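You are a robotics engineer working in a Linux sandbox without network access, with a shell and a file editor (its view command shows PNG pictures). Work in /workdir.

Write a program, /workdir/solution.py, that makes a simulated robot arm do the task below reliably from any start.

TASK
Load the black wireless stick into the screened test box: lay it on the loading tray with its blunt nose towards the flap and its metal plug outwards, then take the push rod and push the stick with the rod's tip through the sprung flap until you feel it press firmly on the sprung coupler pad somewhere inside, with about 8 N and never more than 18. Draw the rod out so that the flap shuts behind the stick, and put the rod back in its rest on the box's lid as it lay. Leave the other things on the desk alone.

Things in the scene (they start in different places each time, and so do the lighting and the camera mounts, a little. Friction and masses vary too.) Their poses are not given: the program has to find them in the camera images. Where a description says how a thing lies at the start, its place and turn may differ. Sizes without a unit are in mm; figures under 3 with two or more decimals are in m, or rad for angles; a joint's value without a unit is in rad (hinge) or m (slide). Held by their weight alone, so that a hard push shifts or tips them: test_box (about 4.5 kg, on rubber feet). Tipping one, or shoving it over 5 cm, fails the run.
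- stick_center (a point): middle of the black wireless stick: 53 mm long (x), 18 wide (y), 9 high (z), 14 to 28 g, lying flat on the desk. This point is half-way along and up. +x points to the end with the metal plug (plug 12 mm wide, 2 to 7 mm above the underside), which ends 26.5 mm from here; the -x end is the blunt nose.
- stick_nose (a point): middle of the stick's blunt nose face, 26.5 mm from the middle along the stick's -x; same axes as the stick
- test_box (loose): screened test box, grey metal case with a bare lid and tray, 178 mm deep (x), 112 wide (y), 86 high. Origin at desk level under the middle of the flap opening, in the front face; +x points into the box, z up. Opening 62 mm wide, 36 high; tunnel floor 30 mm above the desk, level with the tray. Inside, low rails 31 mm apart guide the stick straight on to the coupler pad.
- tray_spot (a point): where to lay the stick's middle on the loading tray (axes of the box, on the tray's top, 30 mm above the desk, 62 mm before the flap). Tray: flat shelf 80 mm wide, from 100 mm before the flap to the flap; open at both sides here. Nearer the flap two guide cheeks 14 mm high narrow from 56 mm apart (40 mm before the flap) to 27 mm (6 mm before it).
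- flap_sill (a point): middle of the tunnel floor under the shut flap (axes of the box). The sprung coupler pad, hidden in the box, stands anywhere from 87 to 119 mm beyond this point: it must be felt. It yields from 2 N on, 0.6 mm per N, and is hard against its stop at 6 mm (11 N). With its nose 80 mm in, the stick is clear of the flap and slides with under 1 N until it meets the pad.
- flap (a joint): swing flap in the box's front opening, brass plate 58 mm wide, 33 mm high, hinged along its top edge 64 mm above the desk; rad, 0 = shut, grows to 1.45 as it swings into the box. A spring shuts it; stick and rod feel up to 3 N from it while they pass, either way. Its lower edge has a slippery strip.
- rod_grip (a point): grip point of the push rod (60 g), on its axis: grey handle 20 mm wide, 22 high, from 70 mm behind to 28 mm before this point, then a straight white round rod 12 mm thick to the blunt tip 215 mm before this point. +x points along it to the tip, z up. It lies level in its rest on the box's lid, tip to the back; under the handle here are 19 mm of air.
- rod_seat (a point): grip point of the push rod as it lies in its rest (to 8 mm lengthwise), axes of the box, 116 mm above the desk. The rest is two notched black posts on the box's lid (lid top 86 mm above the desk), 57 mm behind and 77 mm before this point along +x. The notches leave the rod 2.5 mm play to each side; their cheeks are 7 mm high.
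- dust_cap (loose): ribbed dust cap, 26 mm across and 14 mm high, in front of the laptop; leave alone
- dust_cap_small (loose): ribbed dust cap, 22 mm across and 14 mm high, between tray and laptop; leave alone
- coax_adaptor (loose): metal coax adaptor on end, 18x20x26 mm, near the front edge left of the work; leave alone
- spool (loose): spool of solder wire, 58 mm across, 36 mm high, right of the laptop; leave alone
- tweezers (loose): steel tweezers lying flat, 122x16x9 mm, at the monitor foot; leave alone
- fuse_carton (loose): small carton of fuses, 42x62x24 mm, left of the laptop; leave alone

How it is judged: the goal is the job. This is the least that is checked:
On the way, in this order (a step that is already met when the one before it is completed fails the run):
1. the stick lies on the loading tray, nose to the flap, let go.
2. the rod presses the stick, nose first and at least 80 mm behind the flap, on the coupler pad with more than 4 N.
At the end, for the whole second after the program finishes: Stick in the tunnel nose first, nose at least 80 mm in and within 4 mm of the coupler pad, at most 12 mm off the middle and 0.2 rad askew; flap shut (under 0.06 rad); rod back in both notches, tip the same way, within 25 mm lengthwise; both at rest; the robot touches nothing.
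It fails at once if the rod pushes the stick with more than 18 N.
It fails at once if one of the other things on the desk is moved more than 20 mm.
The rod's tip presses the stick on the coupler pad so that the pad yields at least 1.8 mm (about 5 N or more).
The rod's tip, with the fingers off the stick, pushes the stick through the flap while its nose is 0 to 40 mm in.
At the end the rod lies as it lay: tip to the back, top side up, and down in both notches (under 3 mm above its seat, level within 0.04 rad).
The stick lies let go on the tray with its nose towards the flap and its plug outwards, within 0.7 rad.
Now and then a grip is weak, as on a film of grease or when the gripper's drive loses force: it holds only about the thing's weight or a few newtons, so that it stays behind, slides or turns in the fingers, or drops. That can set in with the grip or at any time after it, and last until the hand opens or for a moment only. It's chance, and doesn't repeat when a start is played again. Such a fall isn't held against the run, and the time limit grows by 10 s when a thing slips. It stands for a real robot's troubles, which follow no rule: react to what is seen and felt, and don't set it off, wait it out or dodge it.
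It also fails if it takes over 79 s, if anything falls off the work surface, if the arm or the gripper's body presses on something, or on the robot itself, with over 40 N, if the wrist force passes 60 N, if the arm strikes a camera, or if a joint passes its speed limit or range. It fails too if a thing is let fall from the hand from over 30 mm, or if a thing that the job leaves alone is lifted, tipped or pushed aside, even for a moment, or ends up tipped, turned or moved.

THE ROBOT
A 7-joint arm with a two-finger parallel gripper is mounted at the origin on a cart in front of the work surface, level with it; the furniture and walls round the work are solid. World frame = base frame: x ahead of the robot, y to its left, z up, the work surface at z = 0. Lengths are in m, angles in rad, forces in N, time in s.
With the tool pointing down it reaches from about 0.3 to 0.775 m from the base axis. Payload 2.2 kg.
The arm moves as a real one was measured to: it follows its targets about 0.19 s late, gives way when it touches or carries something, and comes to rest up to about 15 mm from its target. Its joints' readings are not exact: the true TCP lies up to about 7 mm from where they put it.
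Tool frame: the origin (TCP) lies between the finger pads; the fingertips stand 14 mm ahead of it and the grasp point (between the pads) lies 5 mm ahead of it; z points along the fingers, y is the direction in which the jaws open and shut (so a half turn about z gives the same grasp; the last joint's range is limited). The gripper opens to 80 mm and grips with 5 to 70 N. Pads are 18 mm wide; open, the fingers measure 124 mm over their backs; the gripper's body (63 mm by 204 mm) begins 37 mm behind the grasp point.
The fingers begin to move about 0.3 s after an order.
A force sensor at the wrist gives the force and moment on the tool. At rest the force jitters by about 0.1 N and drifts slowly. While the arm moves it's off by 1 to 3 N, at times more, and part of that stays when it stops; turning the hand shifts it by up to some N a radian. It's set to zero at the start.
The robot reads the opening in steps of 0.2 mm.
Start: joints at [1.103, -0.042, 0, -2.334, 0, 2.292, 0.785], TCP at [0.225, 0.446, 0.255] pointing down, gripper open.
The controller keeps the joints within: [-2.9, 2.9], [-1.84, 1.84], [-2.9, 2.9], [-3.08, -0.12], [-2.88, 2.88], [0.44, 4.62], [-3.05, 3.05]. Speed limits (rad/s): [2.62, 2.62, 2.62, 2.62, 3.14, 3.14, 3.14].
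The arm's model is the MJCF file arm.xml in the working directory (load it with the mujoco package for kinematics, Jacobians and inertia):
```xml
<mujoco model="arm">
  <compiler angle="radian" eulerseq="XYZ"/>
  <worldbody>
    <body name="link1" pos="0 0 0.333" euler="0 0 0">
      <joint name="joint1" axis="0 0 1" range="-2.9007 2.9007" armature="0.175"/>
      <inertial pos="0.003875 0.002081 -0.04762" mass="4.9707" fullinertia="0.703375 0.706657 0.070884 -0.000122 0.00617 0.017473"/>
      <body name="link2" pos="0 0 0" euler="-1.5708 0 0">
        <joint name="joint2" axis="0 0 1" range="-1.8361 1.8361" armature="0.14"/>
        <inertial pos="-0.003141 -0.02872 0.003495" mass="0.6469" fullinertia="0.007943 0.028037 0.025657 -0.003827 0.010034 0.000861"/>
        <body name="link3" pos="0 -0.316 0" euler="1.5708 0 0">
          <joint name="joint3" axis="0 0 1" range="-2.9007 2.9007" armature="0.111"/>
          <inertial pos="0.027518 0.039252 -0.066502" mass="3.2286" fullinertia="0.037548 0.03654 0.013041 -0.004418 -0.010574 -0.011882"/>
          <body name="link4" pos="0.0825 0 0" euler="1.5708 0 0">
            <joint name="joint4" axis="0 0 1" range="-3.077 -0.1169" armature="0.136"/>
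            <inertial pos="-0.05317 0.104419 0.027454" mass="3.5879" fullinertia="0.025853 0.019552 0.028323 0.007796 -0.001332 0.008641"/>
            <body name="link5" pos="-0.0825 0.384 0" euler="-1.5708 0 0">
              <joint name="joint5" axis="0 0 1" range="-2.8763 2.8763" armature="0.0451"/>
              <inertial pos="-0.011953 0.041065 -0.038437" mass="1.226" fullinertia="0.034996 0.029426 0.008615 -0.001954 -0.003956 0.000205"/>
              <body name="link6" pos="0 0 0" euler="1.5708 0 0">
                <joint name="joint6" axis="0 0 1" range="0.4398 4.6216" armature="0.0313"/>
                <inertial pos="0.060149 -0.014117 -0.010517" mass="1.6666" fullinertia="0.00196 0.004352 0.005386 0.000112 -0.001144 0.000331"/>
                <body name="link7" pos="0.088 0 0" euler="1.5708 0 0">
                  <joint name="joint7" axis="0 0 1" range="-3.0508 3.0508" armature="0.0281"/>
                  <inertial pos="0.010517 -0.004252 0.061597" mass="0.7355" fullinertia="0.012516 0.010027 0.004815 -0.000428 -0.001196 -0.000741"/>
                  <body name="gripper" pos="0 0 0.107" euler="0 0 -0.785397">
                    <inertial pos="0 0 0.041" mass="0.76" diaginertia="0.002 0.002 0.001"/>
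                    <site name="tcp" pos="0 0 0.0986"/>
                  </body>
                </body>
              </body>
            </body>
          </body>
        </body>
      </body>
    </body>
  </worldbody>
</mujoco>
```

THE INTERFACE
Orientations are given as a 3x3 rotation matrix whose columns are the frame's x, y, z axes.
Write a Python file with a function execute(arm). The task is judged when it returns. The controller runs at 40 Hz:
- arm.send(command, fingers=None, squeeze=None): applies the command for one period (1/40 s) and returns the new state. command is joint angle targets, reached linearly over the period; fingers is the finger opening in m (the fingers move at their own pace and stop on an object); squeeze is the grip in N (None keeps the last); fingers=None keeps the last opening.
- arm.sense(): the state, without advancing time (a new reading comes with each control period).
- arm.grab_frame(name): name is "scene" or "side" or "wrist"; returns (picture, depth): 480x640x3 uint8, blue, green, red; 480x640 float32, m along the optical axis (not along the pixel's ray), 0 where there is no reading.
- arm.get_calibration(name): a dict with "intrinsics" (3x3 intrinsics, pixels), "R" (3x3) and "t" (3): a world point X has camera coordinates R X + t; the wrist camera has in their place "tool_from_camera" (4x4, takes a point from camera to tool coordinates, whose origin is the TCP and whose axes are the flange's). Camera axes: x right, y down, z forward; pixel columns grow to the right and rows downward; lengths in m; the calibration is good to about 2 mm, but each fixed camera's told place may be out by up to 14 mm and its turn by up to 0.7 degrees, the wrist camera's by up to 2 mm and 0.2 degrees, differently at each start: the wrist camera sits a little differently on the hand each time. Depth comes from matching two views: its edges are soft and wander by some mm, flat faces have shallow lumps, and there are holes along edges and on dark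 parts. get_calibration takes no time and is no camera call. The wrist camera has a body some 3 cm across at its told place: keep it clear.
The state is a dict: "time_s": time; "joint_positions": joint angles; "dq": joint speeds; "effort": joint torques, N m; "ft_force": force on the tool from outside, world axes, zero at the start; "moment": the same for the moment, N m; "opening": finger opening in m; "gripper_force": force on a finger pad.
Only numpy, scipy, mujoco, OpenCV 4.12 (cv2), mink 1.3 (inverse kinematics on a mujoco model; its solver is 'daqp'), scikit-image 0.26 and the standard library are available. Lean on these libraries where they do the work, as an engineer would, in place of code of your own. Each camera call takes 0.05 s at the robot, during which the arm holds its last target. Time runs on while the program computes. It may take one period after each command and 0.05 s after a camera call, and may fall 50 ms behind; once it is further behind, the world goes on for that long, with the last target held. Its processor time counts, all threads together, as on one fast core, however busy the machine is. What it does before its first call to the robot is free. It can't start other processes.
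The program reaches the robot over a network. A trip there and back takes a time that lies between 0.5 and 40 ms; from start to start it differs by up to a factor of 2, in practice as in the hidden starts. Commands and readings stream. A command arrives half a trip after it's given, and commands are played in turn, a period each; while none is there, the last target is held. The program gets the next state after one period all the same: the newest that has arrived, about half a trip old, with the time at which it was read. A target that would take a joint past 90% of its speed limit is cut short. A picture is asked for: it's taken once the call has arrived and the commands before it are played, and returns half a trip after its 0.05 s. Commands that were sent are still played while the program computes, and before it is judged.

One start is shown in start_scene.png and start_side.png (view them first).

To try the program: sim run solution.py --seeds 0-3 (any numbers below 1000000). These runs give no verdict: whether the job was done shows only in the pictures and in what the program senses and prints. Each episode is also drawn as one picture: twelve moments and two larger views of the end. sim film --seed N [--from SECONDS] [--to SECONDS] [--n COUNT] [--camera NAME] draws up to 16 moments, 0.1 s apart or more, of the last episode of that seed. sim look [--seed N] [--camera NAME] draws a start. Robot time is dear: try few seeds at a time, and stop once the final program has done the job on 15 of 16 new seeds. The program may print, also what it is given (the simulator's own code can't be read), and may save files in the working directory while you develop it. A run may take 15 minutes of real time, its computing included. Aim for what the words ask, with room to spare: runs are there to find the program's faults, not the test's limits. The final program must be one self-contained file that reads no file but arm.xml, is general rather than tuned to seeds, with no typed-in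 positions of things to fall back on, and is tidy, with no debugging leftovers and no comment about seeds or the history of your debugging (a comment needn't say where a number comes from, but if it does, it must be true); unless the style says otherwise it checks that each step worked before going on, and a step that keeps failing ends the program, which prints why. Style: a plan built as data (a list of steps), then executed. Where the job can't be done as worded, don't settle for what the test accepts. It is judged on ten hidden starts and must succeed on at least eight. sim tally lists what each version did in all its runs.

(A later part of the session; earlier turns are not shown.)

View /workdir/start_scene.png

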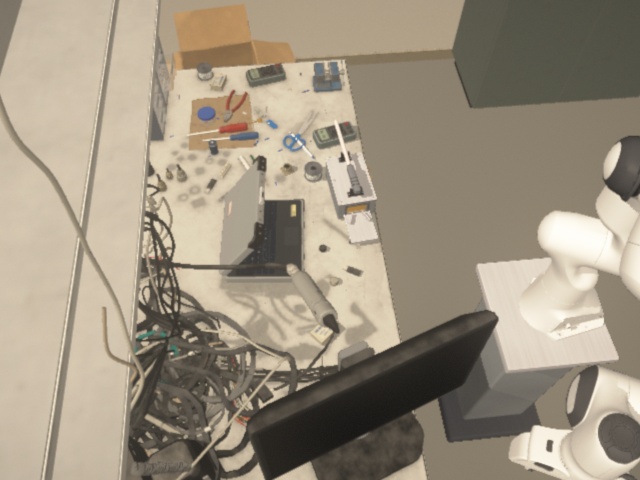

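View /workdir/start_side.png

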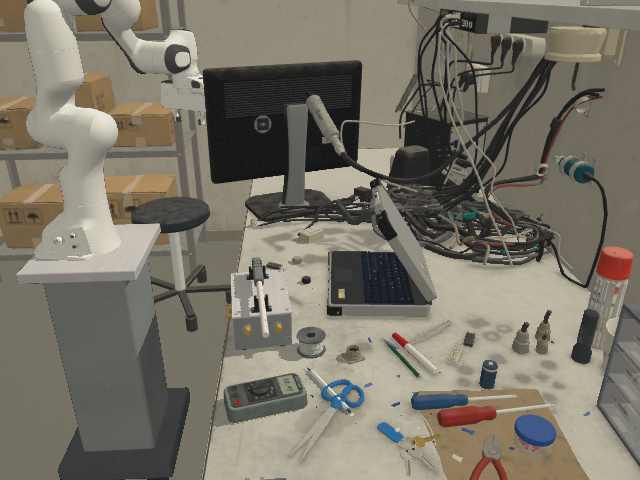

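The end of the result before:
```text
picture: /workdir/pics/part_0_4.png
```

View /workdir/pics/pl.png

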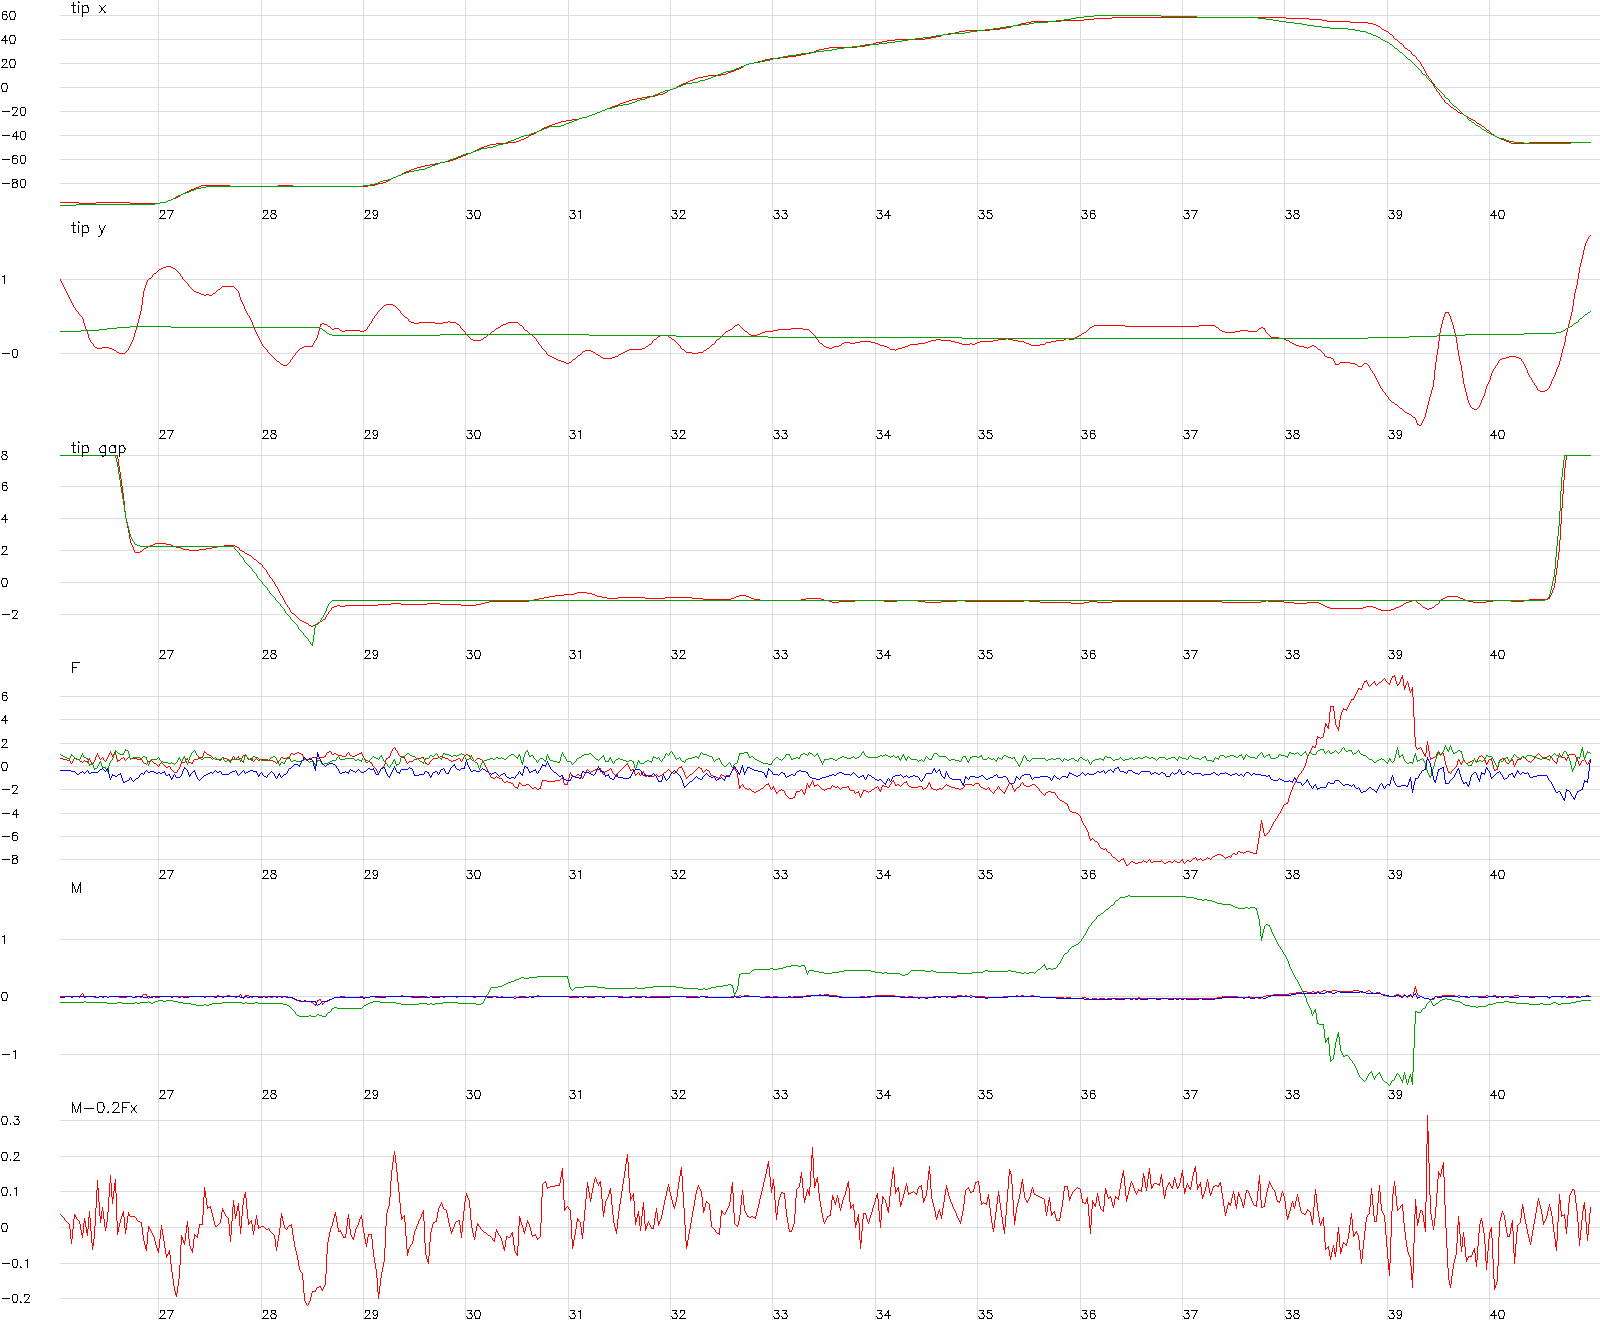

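```bash
cd /workdir/dev; python - <<'E'
from u import *
from k import *
np.set_printoptions(suppress=True,precision=4,linewidth=170)
d=pickle.load(open(sorted(glob.glob('/workdir/data/r_*'))[-1],'rb'));un=d['unk'];B=Rot.from_euler('z',un[15]).as_matrix()
S=[l[2] for l in d['log']];t=np.array([s['time_s'] for s in S]);F=np.array([s['ft_force'] for s in S])@B;Mo=np.array([s['moment'] for s in S])@B
for a in (22,22.3,22.5,22.9,23.1,23.6,25.9,27.5,40.3,42.5,43.2,43.6,44.5,44.7):
    m=(t>a)&(t<a+.22);print(a,F[m].mean(0),Mo[m].mean(0),Mo[m].std(0))
print(np.diff(t)[np.diff(t)>0.03])
m=(t>20)&(t<28);m2=t>40
plot([('M',t[m],Mo[m]),('M',t[m2],Mo[m2])],'../pics/pl.png',H=300)
E
```

View /workdir/pics/pl.png

```text
22 [0.3097 0.8907 0.0175] [ 0.0025 -0.0192  0.0038] [0.007  0.0071 0.004 ]
22.3 [0.4893 0.8606 0.1195] [ 0.014  -0.0252  0.0029] [0.006  0.0053 0.0016]
22.5 [0.4727 0.7631 0.0649] [ 0.0111 -0.0242  0.004 ] [0.0046 0.0041 0.0024]
22.9 [0.4731 0.9564 0.0417] [ 0.0441 -0.0214  0.019 ] [0.0047 0.0084 0.0021]
23.1 [ 0.379   0.8611 -0.4389] [ 0.0262 -0.0163  0.012 ] [0.0189 0.0097 0.0062]
23.6 [ 0.7965  0.6622 -0.2471] [ 0.0098 -0.0142  0.0009] [0.0093 0.0059 0.0035]
25.9 [ 1.0507  0.9192 -0.251 ] [ 0.0178 -0.1302  0.0005] [0.003  0.0196 0.0006]
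27.5 [ 0.6092  0.5963 -0.5626] [ 0.0122 -0.1053  0.0007] [0.0041 0.0083 0.003 ]
40.3 [ 0.7176  0.8086 -0.7008] [ 0.0113 -0.118   0.0047] [0.0041 0.0088 0.0048]
42.5 [ 0.8259  0.9354 -0.7592] [ 0.0106 -0.0391  0.0074] [0.0131 0.0345 0.0015]
43.2 [ 0.8099  0.6821 -0.7421] [ 0.0094 -0.0058  0.0043] [0.0082 0.0056 0.0052]
43.6 [ 0.5121  1.0504 -0.652 ] [ 0.0161 -0.0059  0.0026] [0.0041 0.0034 0.0024]
44.5 [ 0.4521  0.7375 -0.1527] [ 0.0102 -0.0125  0.0038] [0.0066 0.0069 0.0039]
44.7 [ 0.4364  0.6804 -0.0891] [ 0.0103 -0.0167  0.0033] [0.0077 0.0035 0.0036]
[0.0917 0.0916 0.125  0.0917 0.1333 0.0917 0.0917 0.0916 0.0917 0.0833 0.0917 0.0833 0.0917 0.0917 0.0916 0.0917 0.0833 0.0917 0.0833 0.0917 0.0833 0.0917 0.0917 0.0916]
```

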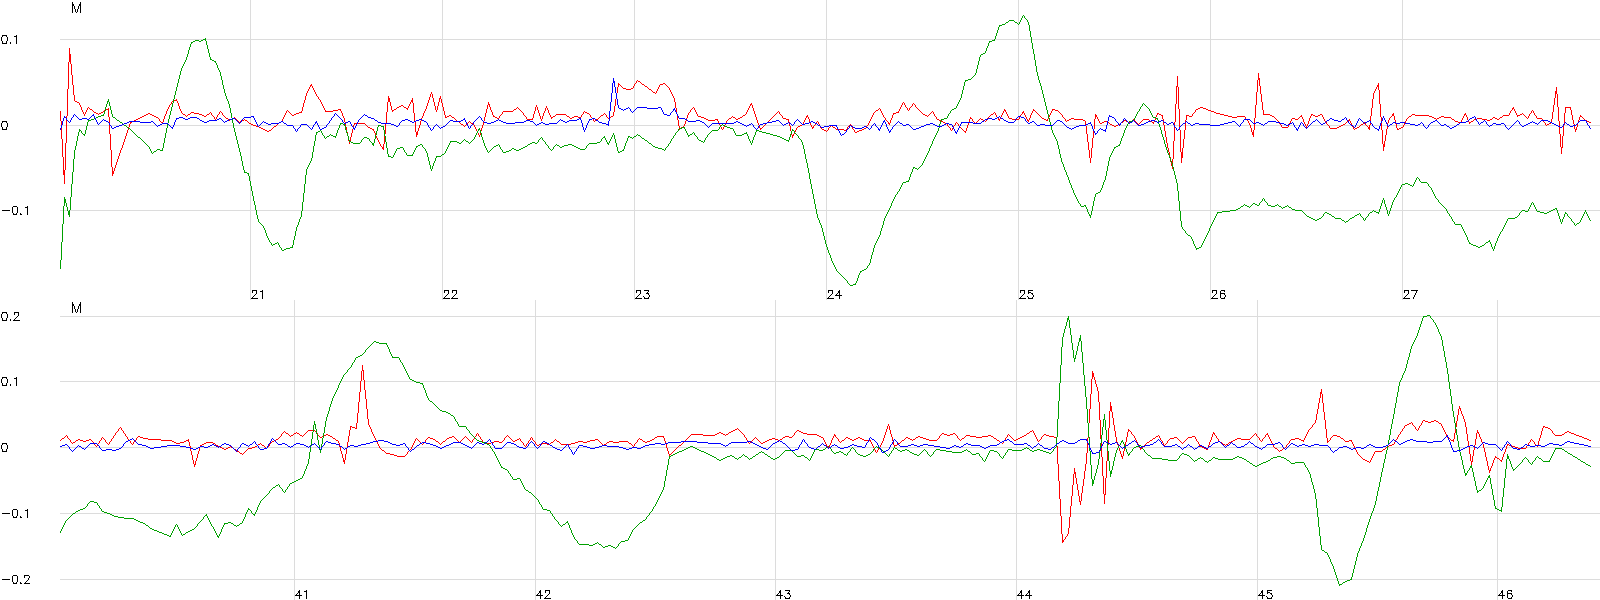

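```bash
cd /workdir; cp solution.py dev/v1.py; python - <<'E'
s=open('solution.py').read()
def rep(a,b):
    global s
    assert s.count(a)==1,(s.count(a),a)
    s=s.replace(a,b)
rep('''ROD_LIFT = 0.022
''','''ROD_LIFT = 0.022            # height over its seat at which the rod is carried
ROD_HOLD_X = 0.010          # the rod is gripped this far forward, nearer its balance point
STICK_JAWS, ROD_JAWS = 0.030, 0.044
''')
rep('''inv = np.linalg.inv


''','')
rep('''import numpy as np
''','''import numpy as np
from numpy.linalg import inv
''')
rep('''def wrap(angle):''','''def slope(T):
    return np.arcsin(T[2, 0])


def wrap(angle):''')
# robot
rep('''self.forces = deque([self.state["ft_force"]], maxlen=8)''','''self.wrenches = deque([np.zeros(6)], maxlen=8)''')
rep('''    def force(self, samples=3):
        return np.mean(list(self.forces)[-samples:], axis=0)
''','''    def wrench(self, samples=3):
        """Force and moment on the hand, averaged over the last readings."""
        return np.mean(list(self.wrenches)[-samples:], axis=0)
''')
rep('''        self.forces.append(self.state["ft_force"])
        require(np.linalg.norm(self.force()) < self.COLLISION_FORCE,
                "the hand ran into something", resume="stop")
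''','''        self.wrenches.append(np.r_[self.state["ft_force"], self.state["moment"]])
        if np.linalg.norm(self.wrench()[:3]) > self.COLLISION_FORCE:
            self.arm.send(self.q)
            raise StepFailed("the hand ran into something", resume=STOP)
''')
rep('''    def settle(self''','''    def brake(self):
        """Bring an interrupted motion to rest."""
        stride = self.reference[-1] - self.reference[-2]
        periods = int(np.abs(stride).max() / DT**2 / 6.0)
        for share in np.linspace(1, 0, periods + 2)[1:]:
            self.step(self.reference[-1] + share * stride)

    def settle(self''')
a=s.index('    def lower(self');b=s.index('    def grip(self')
s=s[:a]+'''    def lower(self, distance, speed, force=None, moment=None):
        """Go straight down by `distance`, or until an upward `force` or the `moment`
        (a vector) is felt. Returns whether it was."""
        sign = np.r_[0, 0, 1 / force, 0, 0, 0] if force else np.r_[0, 0, 0, moment / (moment @ moment)]
        self.settle(tolerance=0.003, patience=0.4)
        self.wait(0.1)
        start, zero = self.pose, self.wrench(5)
        for drop in np.r_[np.arange(0, distance, speed * DT), [distance] * (self.LAG + 1)]:
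            self.follow(raised(start, -drop))
            if (self.wrench(2) - zero) @ sign > 1:
                self.reference.extend([self.q.copy()] * len(self.reference))
                return True
        return False

'''+s[b:]
rep('leg_time(abs(leg[3]), 2.0, 5.0)','leg_time(abs(leg[3]), 2.2, 5.0)')
rep('''DT = 1 / 40
''','''DT = 1 / 40
STOP, DONE = "stop", "done"
''')
rep('resume="stop")\n\n\n# ----','resume=STOP)\n\n\n# ----')
# perception
a=s.index('def find_handle');b=s.index('class Survey')
s=s[:a]+'''def find_handle(view, guess):
    """The rod's frame, from the profile of its handle's top in the xz plane of `guess`."""
    window = np.zeros(view.depth.shape, bool)
    window[:450, 200:440] = True
    x, y, z = apply(inv(guess), view.points(window, 2)).T
    near = (np.abs(y) < 0.004) & (x > -0.12) & (x < 0.03) & (np.abs(z) < 0.06)
    x, z = x[near], z[near]
    middle = np.flatnonzero((x > -0.045) & (x < 0.005) & (z > -0.02))
    if len(middle) < 30:
        return None
    middle = middle[::1 + len(middle) // 60]
    rise, height = siegelslopes(z[middle], x[middle])
    for tolerance in (0.002, 0.001):
        top = np.abs(z - height - rise * x) < tolerance
        if top.sum() < 20:
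            return None
        rise, height = np.polyfit(x[top], z[top], 1)
    rod = frame(z=height, pitch=-np.arctan(rise)) @ frame(z=-HANDLE_TOP)
    along, _, up = apply(inv(rod), np.c_[x, 0 * x, z]).T
    along = np.sort(along[np.abs(up - HANDLE_TOP) < 0.004])
    if np.ptp(along) < 0.03:
        return None
    return guess @ rod @ frame(along[3] - HANDLE_REAR)


def find_lying_rod(view, guess):
    """The frame of a rod that is not in the hand: its profile, and its line seen from above."""
    points, rod = view.points(stride=2), guess
    for _ in range(2):
        rod = find_handle(view, rod)
        if rod is None:
            return None
        x, y, z = apply(inv(rod), points).T
        top = ((np.abs(z - HANDLE_TOP) < 0.003) & (np.abs(y) < 0.02)
               & (x > HANDLE_REAR + 0.008) & (x < HANDLE_FRONT - 0.008))
        if top.sum() < 60:
            return None
        turn, offset = np.polyfit(x[top], y[top], 1)
        rod = rod @ frame(y=offset, yaw=np.arctan(turn))
    return rod


def spot_rod(points, forward):
    """Rough frame of the rod among loose points; its tip points somewhat `forward`."""
    if len(points) < 60:
        return None
    rng, best = np.random.default_rng(0), []
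    for a, b in points[rng.integers(len(points), size=(200, 2))]:
        if np.linalg.norm(b - a) > 0.06:
            on_line = np.linalg.norm(np.cross(points - a, b - a), axis=1) < 0.011 * np.linalg.norm(b - a)
            best = max(best, points[on_line], key=len)
    if len(best) < 60:
        return None
    centre = best.mean(axis=0)
    axis = np.linalg.svd(best - centre, full_matrices=False)[2][0]
    axis *= np.sign(axis @ forward)
    along = np.sort((best - centre) @ axis)
    runs = np.split(along, np.flatnonzero(np.diff(along) > 0.015) + 1)
    rear = centre + max(runs, key=len)[0] * axis
    return (frame(*rear, np.arctan2(axis[1], axis[0]), -np.arcsin(axis[2]))
            @ frame(-HANDLE_REAR, 0, -ROD_RADIUS))


def flap_recess(view, box):
    """How far the flap's lower part lies behind the box's front face."""
    x, y, z = apply(inv(box), view.points()).T
    front = (np.abs(x) < 0.035) & (z > TRAY_Z + 0.006) & (z < TRAY_Z + 0.018) & (x > -0.006)
    flap, face = x[front & (np.abs(y) < 0.008)], x[front & (np.abs(np.abs(y) - 0.045) < 0.005)]
    require(min(len(flap), len(face)) > 20, "the flap is not to be seen")
    return np.median(flap) - np.median(face)


'''+s[b:]
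s=s[:s.index('class Job')]+'''class Job:
    """What is known about the scene, and the steps that work on it."""

    def __init__(self, arm):
        self.arm = arm
        calibration = arm.get_calibration("wrist")
        self.intrinsics = calibration["intrinsics"]
        mount = frame(z=-GRASP_AHEAD) @ calibration["tool_from_camera"]
        self.kin = Kinematics(mount[:3, 3])
        self.robot = Robot(arm, self.kin)
        self.survey = Survey(self.kin, mount)
        self.furniture = self.clutter = None    # trees of obstacle points, tall and low
        self.stick = self.stick_in_hand = None  # frames, in the world and in the hand
        self.plug = None                        # (x, y) of the plug's end, in the box's axes
        self.rod = self.seat = None             # where the rod lies and first lay, box's axes
        self.rod_in_hand = self.rod_as_gripped = self.handle_error = None
        self.elbow = 0.0                        # joint 3 while the rod is held
        self.floor = 0.0                        # felt height of the tray, less the expected
        self.pressed = False

    @property
    def box(self):
        return self.survey.box

    # ---- looking

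    def fixed_view(self, name):
        calibration = self.arm.get_calibration(name)
        camera = np.eye(4)
        camera[:3, :3], camera[:3, 3] = calibration["R"], calibration["t"]
        return View(*self.arm.grab_frame(name), calibration["intrinsics"], inv(camera))

    def hand_view(self):
        """A wrist picture in the hand's own frame."""
        return View(*self.arm.grab_frame("wrist"), self.intrinsics, self.survey.mount.copy())

    def look(self, box_tolerance=None):
        """A wrist picture in the world, taken at rest and added to the survey."""
        self.robot.settle(tolerance=0.01)
        view = self.hand_view()
        self.robot.wait(DT)
        view.camera = self.robot.hand @ view.camera
        self.survey.add(self.robot.q.copy(), view, box_tolerance)
        return view

    @staticmethod
    def things_in(view):
        points = view.solid_points(0.025, 2)
        return thinned(points[(points[:, 2] > 0.006) & (points[:, 2] < 0.2)], 0.004)

    def note_clutter(self, view):
        known = [] if self.clutter is None else [self.clutter.data]
        self.clutter = cKDTree(np.vstack([self.things_in(view), *known]))

    # ---- choosing poses

    def clearance(self, q):
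        """Room round the arm, less an allowance for the fixed cameras' errors."""
        centres, radii = self.kin.spheres(q)
        return min((tree.query(centres, distance_upper_bound=0.15)[0] - radii).min() - allowance
                   for tree, allowance in ((self.furniture, 0.025), (self.clutter, 0.0))
                   if tree is not None)

    def roomiest(self, options, poses_of, what):
        """The first option whose poses leave ample room, or else the roomiest one."""
        best, best_room = None, -0.015
        for option in options:
            room = np.inf
            for pose in poses_of(option):
                q = self.kin.solve(pose)
                room = min(room, self.clearance(q) if self.kin.reaches(pose, q) else -np.inf)
                if room <= best_room + 0.002:
                    break
            else:
                best, best_room = option, room
                if room > 0.012:
                    break
        require(best is not None, f"there is no room to take {what}", resume=STOP)
        print("   room", round(best_room, 3), best)
        return best

    def over_box(self, x=0.01, z=0.22):
        """A pose from which the camera sees tray, flap and rod."""
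        return hand_pose(self.box @ frame(x, 0, z, np.pi, 0, np.pi))

    @staticmethod
    def over_desk(yaw=np.pi / 2):
        """A pose from which the camera sees the desk before the tray."""
        return np.r_[LOOKOUT, 0.30, yaw, -0.1, np.pi, 0]

    @staticmethod
    def in_lookout(pose, z):
        return np.r_[LOOKOUT, z, pose[3:]]

    def way_up(self):
        """Poses that take the empty hand from where it is into free air."""
        pose = self.robot.pose
        if pose[2] > 0.2:
            return []
        if apply(inv(self.box), pose[:3])[0] > -TRAY_LENGTH:
            return [raised(pose, max(0.16 - pose[2], 0.05))]
        return [raised(pose, 0.04), self.in_lookout(pose, 0.2)]

    def tray_spot(self):
        return self.box @ frame(TRAY_SPOT_X, 0, TRAY_Z, np.pi)

    def holding_rod(self, rod, rod_in_hand=None):
        """The hand's pose that puts the rod at a frame in the box's axes."""
        held = self.rod_in_hand if rod_in_hand is None else rod_in_hand
        return hand_pose(self.box @ rod @ inv(held), self.elbow)

    @staticmethod
    def tip_at(x, gap, y=0.0):
        """The tilted rod's frame with its tip `gap` above the tray."""
        return frame(x, y, TRAY_Z + ROD_RADIUS + gap, pitch=ROD_TILT) @ frame(-ROD_TIP)

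    def rod_now(self):
        return inv(self.box) @ self.robot.hand @ self.rod_in_hand

    def tip_now(self):
        return apply(self.rod_now(), [ROD_TIP, 0, 0])

    # ---- steps: getting there

    def map_desk(self):
        self.survey.centre_on_fingers(self.hand_view())
        scene, side = self.fixed_view("scene"), self.fixed_view("side")
        points = np.vstack([view.solid_points(0.015, 2) for view in (scene, side)])
        in_reach = (points[:, 0] > 0.2) & (np.hypot(points[:, 0], points[:, 1]) < 0.95)
        points = thinned(points[in_reach & (points[:, 2] > 0.16)], 0.01)
        centres, radii = self.kin.spheres(self.robot.q)
        from_arm = np.linalg.norm(points[:, None] - centres, axis=2) - radii
        points = points[from_arm.min(axis=1) > 0.07]
        neighbours = cKDTree(points).query_ball_point(points, 0.02, return_length=True)
        self.furniture = cKDTree(points[neighbours >= 5])
        scene.level(0.04)
        box = spot_box(scene)
        self.survey.unknowns[13:] = *box[:2, 3], heading(box)

    def fly_to_box(self):
        """Swing over whatever stands between the start and the box."""
        start, goal = self.robot.pose, self.over_box()
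        azimuths = np.arctan2(start[1], start[0]), np.arctan2(goal[1], goal[0])
        for z in np.arange(0.35, 0.7, 0.04):
            path = [self.kin.solve(np.r_[0.33 * np.cos(a), 0.33 * np.sin(a), z, yaw, goal[4:]])
                    for a, yaw in zip(azimuths, (start[3], azimuths[1] + 1.0))]
            path.append(self.kin.solve(goal))
            if all(self.clearance(q) > 0.03 for q in blend([self.robot.q, *path], [0.4] * 3)):
                self.robot.move_joints(*path)
                return
        raise StepFailed("there is no free way to the box")

    def measure_box(self):
        view = self.look(box_tolerance=0.04)
        self.note_clutter(view)
        self.find_rod_in_rest(view)
        self.seat = self.rod

    # ---- steps: the stick

    def search_stick(self):
        self.plug = None
        for yaw in (np.pi / 2, 0.0):
            self.robot.fingers = FULLY_OPEN
            self.robot.move(*self.way_up(), self.over_desk(yaw))
            view = self.look(box_tolerance=0.012 if yaw else None)
            self.note_clutter(view)
            for place, span in ((frame(*LOOKOUT), 0.22), (self.tray_spot(), 0.05)):
                self.stick = find_stick(view, place, span)
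                if self.stick is not None:
                    return
        raise StepFailed("the stick is not to be seen")

    def pick_stick(self):
        robot = self.robot

        def poses(option):
            turn, lean, elbow = option
            height = 0.0012 + FINGERTIP_AHEAD * np.cos(lean) + PAD_EDGE_X * abs(np.sin(lean))
            grasp = frame(-0.004, 0, height, turn, lean, np.pi)
            take = hand_pose(self.stick @ grasp, elbow)
            return (take, raised(take, 0.06), self.in_lookout(take, 0.17),
                    hand_pose(self.tray_spot() @ grasp))

        options = itertools.product((0, np.pi), (0, -0.2, 0.2, -0.4, 0.4), (0, 0.5, -0.5, 0.9))
        options = sorted(options, key=lambda o: 0.05 * o[0] + abs(o[1]) + 0.3 * abs(o[2]))
        option = self.roomiest(options, poses, "the stick")
        _, hover, turning, _ = poses(option)
        robot.fingers = STICK_JAWS
        robot.move(turning, hover)
        stick = find_stick(self.look(), self.stick, 0.015)
        require(stick is not None, "the stick is not where it was seen")
        turned = abs(wrap(heading(stick) - heading(self.stick)))
        self.stick = stick
        require(turned < 0.4, "the stick lies another way round", resume="pick up the stick")

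        take = poses(option)[0]
        take[3] = hover[3] + wrap(take[3] - hover[3])
        robot.move(raised(take, 0.035), raised(take, 0.012), acceleration=0.6)
        if robot.lower(0.012, speed=0.025, force=3.0):
            require(robot.hand[2, 3] - take[2] < 0.004, "the fingers came down on something")
            print("   touched", robot.hand[2, 3] - take[2])
            robot.move(raised(robot.pose, 0.001))
        opening = robot.grip(30.0)
        self.stick_in_hand = inv(robot.hand) @ self.stick
        self.stick_in_hand[1, 3] = 0.0
        if abs(opening - STICK_WIDTH) > 0.003:
            robot.release(STICK_JAWS)
            raise StepFailed(f"the fingers closed to {opening * 1e3:.1f} mm, not on the stick")
        robot.move(hover, acceleration=0.8)
        self.check_stick_held()

    def check_stick_held(self):
        require(self.robot.state["opening"] > STICK_WIDTH / 3, "the stick slipped from the fingers")

    def lay_stick(self):
        robot = self.robot
        lay = hand_pose(self.tray_spot() @ inv(self.stick_in_hand))
        above = raised(lay, 0.06)
        robot.move(self.in_lookout(robot.pose, above[2]), self.in_lookout(above, above[2]),
                   above, raised(lay, 0.012), acceleration=0.9, watch=self.check_stick_held)
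        robot.lower(0.016, speed=0.012, force=1.5)
        self.check_stick_held()
        print("   laid", robot.hand[2, 3] - lay[2])
        robot.release(STICK_JAWS)
        robot.move(raised(lay, 0.12), self.over_box())

    def check_stick_on_tray(self):
        view = self.look(box_tolerance=0.006)
        self.find_rod_in_rest(view)
        if self.plug is not None and self.plug[0] + STICK_LENGTH > 0:
            return      # an earlier push has already taken it under the flap
        self.stick = find_stick(view, self.tray_spot(), 0.04)
        require(self.stick is not None, "the stick is not on the tray")
        stick = inv(self.box) @ self.stick
        askew = wrap(heading(stick) - np.pi)
        print(f"         stick {-stick[0, 3] * 1e3:.1f} mm before the flap, "
              f"{stick[1, 3] * 1e3:.1f} mm off the middle, {askew:.2f} rad askew")
        require(stick[0, 3] > TRAY_SPOT_X - 0.012 and abs(stick[1, 3]) < 0.005 and abs(askew) < 0.18,
                "the stick lies askew on the tray", resume="pick up the stick")
        self.plug = apply(stick, [STICK_LENGTH / 2, 0, 0])[:2]

    # ---- steps: the rod

    def find_rod_in_rest(self, view):
        """Note where the rod lies in its rest; fail unless it is down in both notches."""
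        rod = find_lying_rod(view, self.box @ frame(SEAT_X, 0, SEAT_Z))
        require(rod is not None, "the rod is not in its rest", resume="find the stray rod")
        rod = inv(self.box) @ rod
        off = rod[:3, 3] - (SEAT_X, 0, SEAT_Z)
        print("         rod {:.1f} mm along, {:.1f} mm across, {:.1f} mm above its seat,".format(*off * 1e3),
              f"slope {slope(rod):.3f}", heading(rod))
        require(np.all(np.abs(off) < (0.018, 0.005, 0.0035)) and abs(slope(rod)) < 0.03,
                "the rod is not down in its notches", resume="find the stray rod")
        self.rod = frame(rod[0, 3], 0, SEAT_Z)

    def check_rod_held(self):
        require(self.robot.state["opening"] > ROD_RADIUS, "the rod slipped from the fingers",
                resume="let go of the rod")

    def see_rod_in_hand(self):
        """Update where the rod sits in the hand; returns its shift and turn since the grip."""
        self.check_rod_held()
        seen = find_handle(self.hand_view(), self.rod_in_hand)
        require(seen is not None, "the rod is not in the hand", resume="let go of the rod")
        self.rod_in_hand = seen @ self.handle_error
        slip = inv(self.rod_as_gripped) @ self.rod_in_hand
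        return np.linalg.norm(slip[:3, 3]), slope(slip)

    def check_rod_firm(self):
        shift, turn = self.see_rod_in_hand()
        require(shift < 0.005 and abs(turn) < 0.03,
                f"the rod slipped in the fingers, by {shift * 1e3:.0f} mm and {turn:.2f} rad")

    def choose_rod_grasp(self, places, height=0.0):
        """The rod's frame in a hand that leans so as to have room with the rod at all `places`."""
        def held(lean):
            return inv(frame(ROD_HOLD_X, 0, height, np.pi, lean, np.pi))

        def poses(option):
            self.elbow = option[1]
            return [self.holding_rod(place, held(option[0])) for place in places]

        options = itertools.product((0, -0.1, -0.2, -0.3, -0.4, 0.2, 0.4), (0, 0.3, 0.6, 0.9))
        options = sorted(options, key=lambda o: abs(o[0]) + 0.4 * o[1])
        lean, self.elbow = self.roomiest(options, poses, "the rod")
        return held(lean)

    def grip_rod(self, held):
        """Close the fingers on the handle, and note how it then looks in the hand."""
        robot = self.robot
        opening = robot.grip(60.0)
        robot.settle()
        seen = find_handle(self.hand_view(), held)
        require(seen is not None and abs(opening - HANDLE_WIDTH) < 0.003,
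                f"the fingers closed to {opening * 1e3:.1f} mm, not on the handle",
                resume="let go of the rod")
        self.rod_on_side = opening > HANDLE_WIDTH + 0.0012
        rod = inv(robot.hand) @ self.box @ self.rod
        pitch = np.arctan2(rod[2, 0], -rod[0, 0])
        rod = frame(rod[0, 3], 0, rod[2, 3], np.pi, -pitch, np.pi)
        self.handle_error = inv(seen) @ rod
        print("   handle err", (self.handle_error[:3, 3] * 1e3).round(2), self.handle_error[2, 0].round(4), opening)
        self.rod_in_hand = self.rod_as_gripped = rod

    def take_rod(self):
        robot = self.robot
        held = self.choose_rod_grasp([self.tip_at(-TRAY_LENGTH, 0.025), self.tip_at(-0.05, 0.08),
                                      self.tip_at(-TRAY_LENGTH, 0), self.rod])
        take = self.holding_rod(self.rod, held)
        robot.fingers = ROD_JAWS
        robot.move(raised(take, 0.05), take, acceleration=0.8)
        robot.settle()
        self.grip_rod(held)
        robot.move(raised(take, ROD_LIFT / 2), acceleration=0.4)
        self.check_rod_firm()

    def line_up_rod(self):
        """Bring the tip down behind the plug, and feel for the tray's height."""
        robot = self.robot
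        start, y = min(self.plug[0] - 0.009, -0.045), self.plug[1]
        robot.move(self.holding_rod(frame(z=ROD_LIFT) @ self.rod),
                   self.holding_rod(frame(-0.03 - ROD_TIP, 0, SEAT_Z + ROD_LIFT)),
                   self.holding_rod(self.tip_at(start, 0.025, y)),
                   acceleration=0.8, watch=self.check_rod_held)
        self.look()
        self.check_rod_firm()
        robot.move(self.holding_rod(self.tip_at(start, 0.003, y)), acceleration=0.3)
        if start < -0.085:      # the rounded tip is not yet well over the tray
            robot.move(self.holding_rod(self.tip_at(-0.085, 0.003, y)), speed=0.04)
        felt = robot.lower(0.007, speed=0.008, moment=-0.07 * self.box[:3, 1])
        gap = self.tip_now()[2] - TRAY_Z - ROD_RADIUS
        print("   tip touch", felt, gap)
        require(felt, "the rod's tip did not find the tray")
        self.floor = min(gap + 0.0004, 0.001)

    def push_stick(self):
        robot, held, axis = self.robot, self.rod_in_hand, self.box[:3, 0]
        x, side, _ = self.tip_now()
        start, load = x, 0.0

        def pose():
            y = np.interp(x, (start, start + 0.04), (side, 0.0))
            return self.holding_rod(self.tip_at(x, self.floor + TIP_GAP, y), held)

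        def push(samples=3):
            return (zero - robot.wrench(samples))[:3] @ axis

        def advance(speed):
            """One period along the box; returns how far in the stick's nose is."""
            nonlocal x, load
            x += speed * DT
            load += 0.3 * (0.7 * np.clip(push(), -5, 12) - load)
            robot.follow(pose(), (apply(self.box, self.tip_now()), load * axis))
            self.check_rod_held()
            tip = self.tip_now()
            if tip[0] > self.plug[0]:
                self.plug = tip[:2]
            return tip[0] + STICK_LENGTH

        robot.move(pose())
        robot.wait(0.25)
        zero = robot.wrench(6)

        # Through the flap.
        for tick in itertools.count(1):
            left = FLAP_CLEAR - STICK_LENGTH - x
            if left < 0:
                break
            advance(min(0.028, 0.004 * tick, 0.012 + 2 * left))
            require(push() < 8, "the stick jams on its way in")
            if tick % 20 == 0:
                self.check_rod_firm()

        # On to the pad. The flap's drag on the rod is felt too, and does not reach the stick.
        sliding, drag, steady = [push(6)], 0.0, 0
        for tick in range(1, 320):
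            nose = advance(np.clip(0.003 * (PRESS_FORCE + drag - push()), -0.01, 0.012))
            if nose < PAD_NEAREST - 0.002 or push() < drag + 1:
                sliding.append(push(1))
                drag = np.clip(np.median(sliding), 0, 3)
            steady = steady + 1 if abs(push(6) - drag - PRESS_FORCE) < 0.7 else 0
            if steady >= 12:
                break
            require(nose < PAD_FARTHEST + PAD_TRAVEL + 0.006, "the coupler pad was not felt")
            if tick % 24 == 0:
                self.check_rod_firm()
        force = push(8) - drag
        self.see_rod_in_hand()
        nose = advance(0.0)
        print(f"         pressed with {force:.1f} N (besides {drag:.1f} N of drag), nose {nose * 1e3:.0f} mm in")
        require(steady >= 12, "the push did not build up")
        require(nose > PAD_NEAREST - 0.001, "the stick stopped short of the coupler pad")
        self.pressed = True

        # Let the pad come back slowly, so that it does not throw the stick off.
        for _ in range(24):
            advance(-0.012)

    def draw_rod_out(self):
        """Pull the tip clear of the flap, lifting it so that it does not wedge against the floor."""
        x, y, z = self.tip_now()
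        if x > -0.04 and z < LID_Z - 0.015 and abs(y) < TRAY_HALF_WIDTH:
            level = self.rod_in_hand if abs(self.rod_turn()) < 0.15 else self.rod_as_gripped
            self.robot.move(self.holding_rod(self.tip_at(x - 0.004, 0.007, y), level),
                            self.holding_rod(self.tip_at(-0.045, 0.007), level),
                            speed=0.09, acceleration=0.2, watch=self.check_rod_held)
            self.see_rod_in_hand()
            require(self.tip_now()[0] < -0.02, "the rod is held back in the box")

    def rod_turn(self):
        return slope(inv(self.rod_as_gripped) @ self.rod_in_hand)

    def return_rod(self):
        """Carry the rod over its rest and lower it into the notches."""
        robot = self.robot

        def level():
            """A rod that has swung in the fingers is left for the rest to level."""
            return self.rod_in_hand if abs(self.rod_turn()) < 0.15 else self.rod_as_gripped

        rod = self.rod_now()
        if np.hypot(*(rod - self.seat)[:2, 3]) > 0.003 or abs(heading(rod)) > 0.02:
            hang = ROD_TIP * np.sin(0.65) if abs(self.rod_turn()) > 0.15 else 0.0
            z = SEAT_Z + ROD_LIFT + hang
            rising = frame(*rod[:2, 3], z, heading(rod))
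            rising[0, 3] = max(rising[0, 3], -0.04 - ROD_TIP)
            robot.move(self.holding_rod(rising, level()),
                       self.holding_rod(frame(self.seat[0, 3], 0, z), level()),
                       acceleration=0.8, watch=self.check_rod_held)
            self.look()
            self.see_rod_in_hand()
        if abs(self.rod_turn()) > 0.15:
            robot.squeeze = 6.0
        seat = self.holding_rod(self.seat, level())
        robot.move(raised(seat, min(0.011, max(robot.pose[2] - seat[2], 0))), acceleration=0.4)
        robot.lower(robot.pose[2] - seat[2] + 0.003, speed=0.015, force=2.0)
        print("   seated", robot.hand[2, 3] - seat[2])
        self.see_rod_in_hand()
        height = self.rod_now()[2, 3] - SEAT_Z
        require(height < 0.012, f"the rod came to rest {height * 1e3:.0f} mm above its seat")

    def let_go_of_rod(self):
        self.robot.release(ROD_JAWS)
        self.robot.move(*self.way_up(), self.over_box())
        self.find_rod_in_rest(self.look(box_tolerance=0.006))

    def check_box(self):
        require(self.pressed, "the stick has not been pressed home yet")
        self.robot.move(self.over_box(-0.07, 0.19))
        view = self.look(box_tolerance=0.006)
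        self.robot.move(self.over_box())
        recess = flap_recess(view, self.box)
        print("   flap", recess)
        self.pressed = recess < 0.005 and find_stick(view, self.tray_spot(), 0.04) is None
        require(self.pressed, "the flap has not shut behind the stick")
        require(not self.rod_on_side, "the rod fell and now lies on its side in the rest", resume=STOP)

    def search_rod(self):
        """Find a fallen rod as a line of points that were not there before."""
        require(self.seat is not None, "the rod is not in its rest", resume=STOP)
        robot = self.robot
        robot.fingers = FULLY_OPEN
        robot.move(*self.way_up(), self.over_box())
        points = [self.things_in(self.look())]
        robot.move(self.over_desk())
        points = thinned(np.vstack([*points, self.things_in(self.look())]), 0.004)
        before = cKDTree(self.clutter.data[self.clutter.data[:, 2] < LID_Z + 0.01])
        local = apply(inv(self.box), points)
        points = points[(np.abs(local[:, 1]) < 0.15) & (np.abs(local[:, 0] + 0.03) < 0.42)]
        rod = spot_rod(points[before.query(points)[0] > 0.007], self.box[:3, 0])
        require(rod is not None, "the rod is not to be seen")
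        self.rod = inv(self.box) @ rod

    def pick_stray_rod(self):
        robot = self.robot
        held = self.choose_rod_grasp([self.rod, frame(z=0.05) @ self.rod, self.seat], height=0.003)
        hover = raised(self.holding_rod(self.rod, held), 0.05)
        robot.fingers = ROD_JAWS
        beside_box = self.rod[0, 3] > -TRAY_LENGTH
        robot.move(raised(hover, 0.2 - hover[2]) if beside_box else self.in_lookout(hover, 0.17), hover)
        rod = find_lying_rod(self.look(), self.box @ self.rod)
        require(rod is not None, "the rod is not where it was seen")
        self.rod = inv(self.box) @ rod
        print("   stray", self.rod[:3, 3].round(4), heading(self.rod), slope(self.rod))
        take = self.holding_rod(self.rod, held)
        robot.fingers = 0.034
        robot.move(raised(take, 0.04), raised(take, 0.022), acceleration=0.6)
        robot.lower(0.022, speed=0.03, force=3.0)
        require(robot.hand[2, 3] - take[2] < 0.006, "the fingers came down on something")
        self.grip_rod(held)
        x, _, z = self.tip_now()
        if x < -0.04 or z > LID_Z - 0.015:
            robot.move(raised(robot.pose, 0.025), acceleration=0.6, watch=self.check_rod_held)


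# `then`: the next step. `resume`: where to go on after a failure. `tries`: failures allowed.
Step = namedtuple("Step", "name action then resume tries")

PLAN = [
    Step("map the desk", Job.map_desk, "fly to the box", "map the desk", 3),
    Step("fly to the box", Job.fly_to_box, "measure the box", STOP, 1),
    Step("measure the box", Job.measure_box, "find the stick", "measure the box", 3),
    Step("find the stick", Job.search_stick, "pick up the stick", "find the stick", 2),
    Step("pick up the stick", Job.pick_stick, "lay the stick down", "find the stick", 4),
    Step("lay the stick down", Job.lay_stick, "check the tray", "find the stick", 3),
    Step("check the tray", Job.check_stick_on_tray, "take the rod", "find the stick", 3),
    Step("take the rod", Job.take_rod, "line the rod up", "put the rod back", 4),
    Step("line the rod up", Job.line_up_rod, "push the stick in", "draw the rod out", 3),
    Step("push the stick in", Job.push_stick, "draw the rod out", "draw the rod out", 3),
    Step("draw the rod out", Job.draw_rod_out, "put the rod back", "draw the rod out", 3),
    Step("put the rod back", Job.return_rod, "let go of the rod", "put the rod back", 3),
    Step("let go of the rod", Job.let_go_of_rod, "check the box", "let go of the rod", 4),
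    Step("check the box", Job.check_box, DONE, "check the tray", 5),
    # Only after the rod has fallen:
    Step("find the stray rod", Job.search_rod, "pick up the stray rod", "find the stray rod", 2),
    Step("pick up the stray rod", Job.pick_stray_rod, "draw the rod out", "find the stray rod", 3),
]


def execute(arm):
    job = Job(arm)
    steps = {step.name: step for step in PLAN}
    failures = dict.fromkeys(steps, 0)
    name = PLAN[0].name
    while name != DONE:
        step = steps[name]
        print(f"{job.robot.state['time_s']:5.1f} s  {name}")
        try:
            step.action(job)
            name = step.then
        except StepFailed as failure:
            failures[name] += 1
            resume = failure.resume or step.resume
            if resume == STOP or failures[name] >= step.tries:
                print(f"Giving up at '{name}': {failure}.")
                return
            print(f"         failed: {failure}")
            job.robot.brake()
            name = resume
    print("The stick is loaded and the rod is back in its rest.")
'''
rep('''        self.pressed = False

    @property''','''        self.pressed = self.rod_on_side = False

    @property''')
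open('solution.py','w').write(s)
E
cat > dev/t1.py <<'E'
import sys,os,time;os.chdir('/workdir');sys.path.insert(0,'/workdir')
from u import *
from solution import *
np.set_printoptions(suppress=True,precision=4,linewidth=170)
d=pickle.load(open(sorted(glob.glob('data/r_*'))[0],'rb'));kin=Kinematics([.079,.007,-.085]);un=d['unk'];kin.offsets=un[:7];box=frame(*un[13:15],0,un[15])
for n,f,s,u,m in d['fr']:
    if n=='wrist' and round(s['time_s']) in (4,5,20,46):
        v=View(*f,d['cal']['wrist']['intrinsics'],kin.hand(s['joint_positions'])@d['fr'][-1][4]);v.level(.015)
        t=time.time();r=find_lying_rod(v,box@frame(SEAT_X,0,SEAT_Z));print(s['time_s'],time.time()-t,None if r is None else ((inv(box)@r)[:3,3],heading(inv(box)@r)),flap_recess(v,box))
for lean in (0,-.3):
    rod=inv(frame(ROD_HOLD_X, 0, 0, np.pi, lean, np.pi));pitch = np.arctan2(rod[2, 0], -rod[0, 0]);print(np.abs(frame(rod[0, 3], 0, rod[2, 3], np.pi, -pitch, np.pi)-rod).max())
E
cd dev; python t1.py
```

```text
3.8917 0.08292794227600098 (array([0.0835, 0.0001, 0.1168]), np.float64(0.0038161423100454804)) 0.0011581595084728113
5.0583 0.020444393157958984 None 0.002766537574371647
20.35 0.03394675254821777 (array([0.0843, 0.0002, 0.1168]), np.float64(-0.002137125328057477)) 0.0015877916298648598
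46.3583 0.03212165832519531 (array([0.0834, 0.0006, 0.1168]), np.float64(0.004601772607667971)) 0.001151569661927615
1.2246467991473532e-18
3.3306690738754696e-16
```

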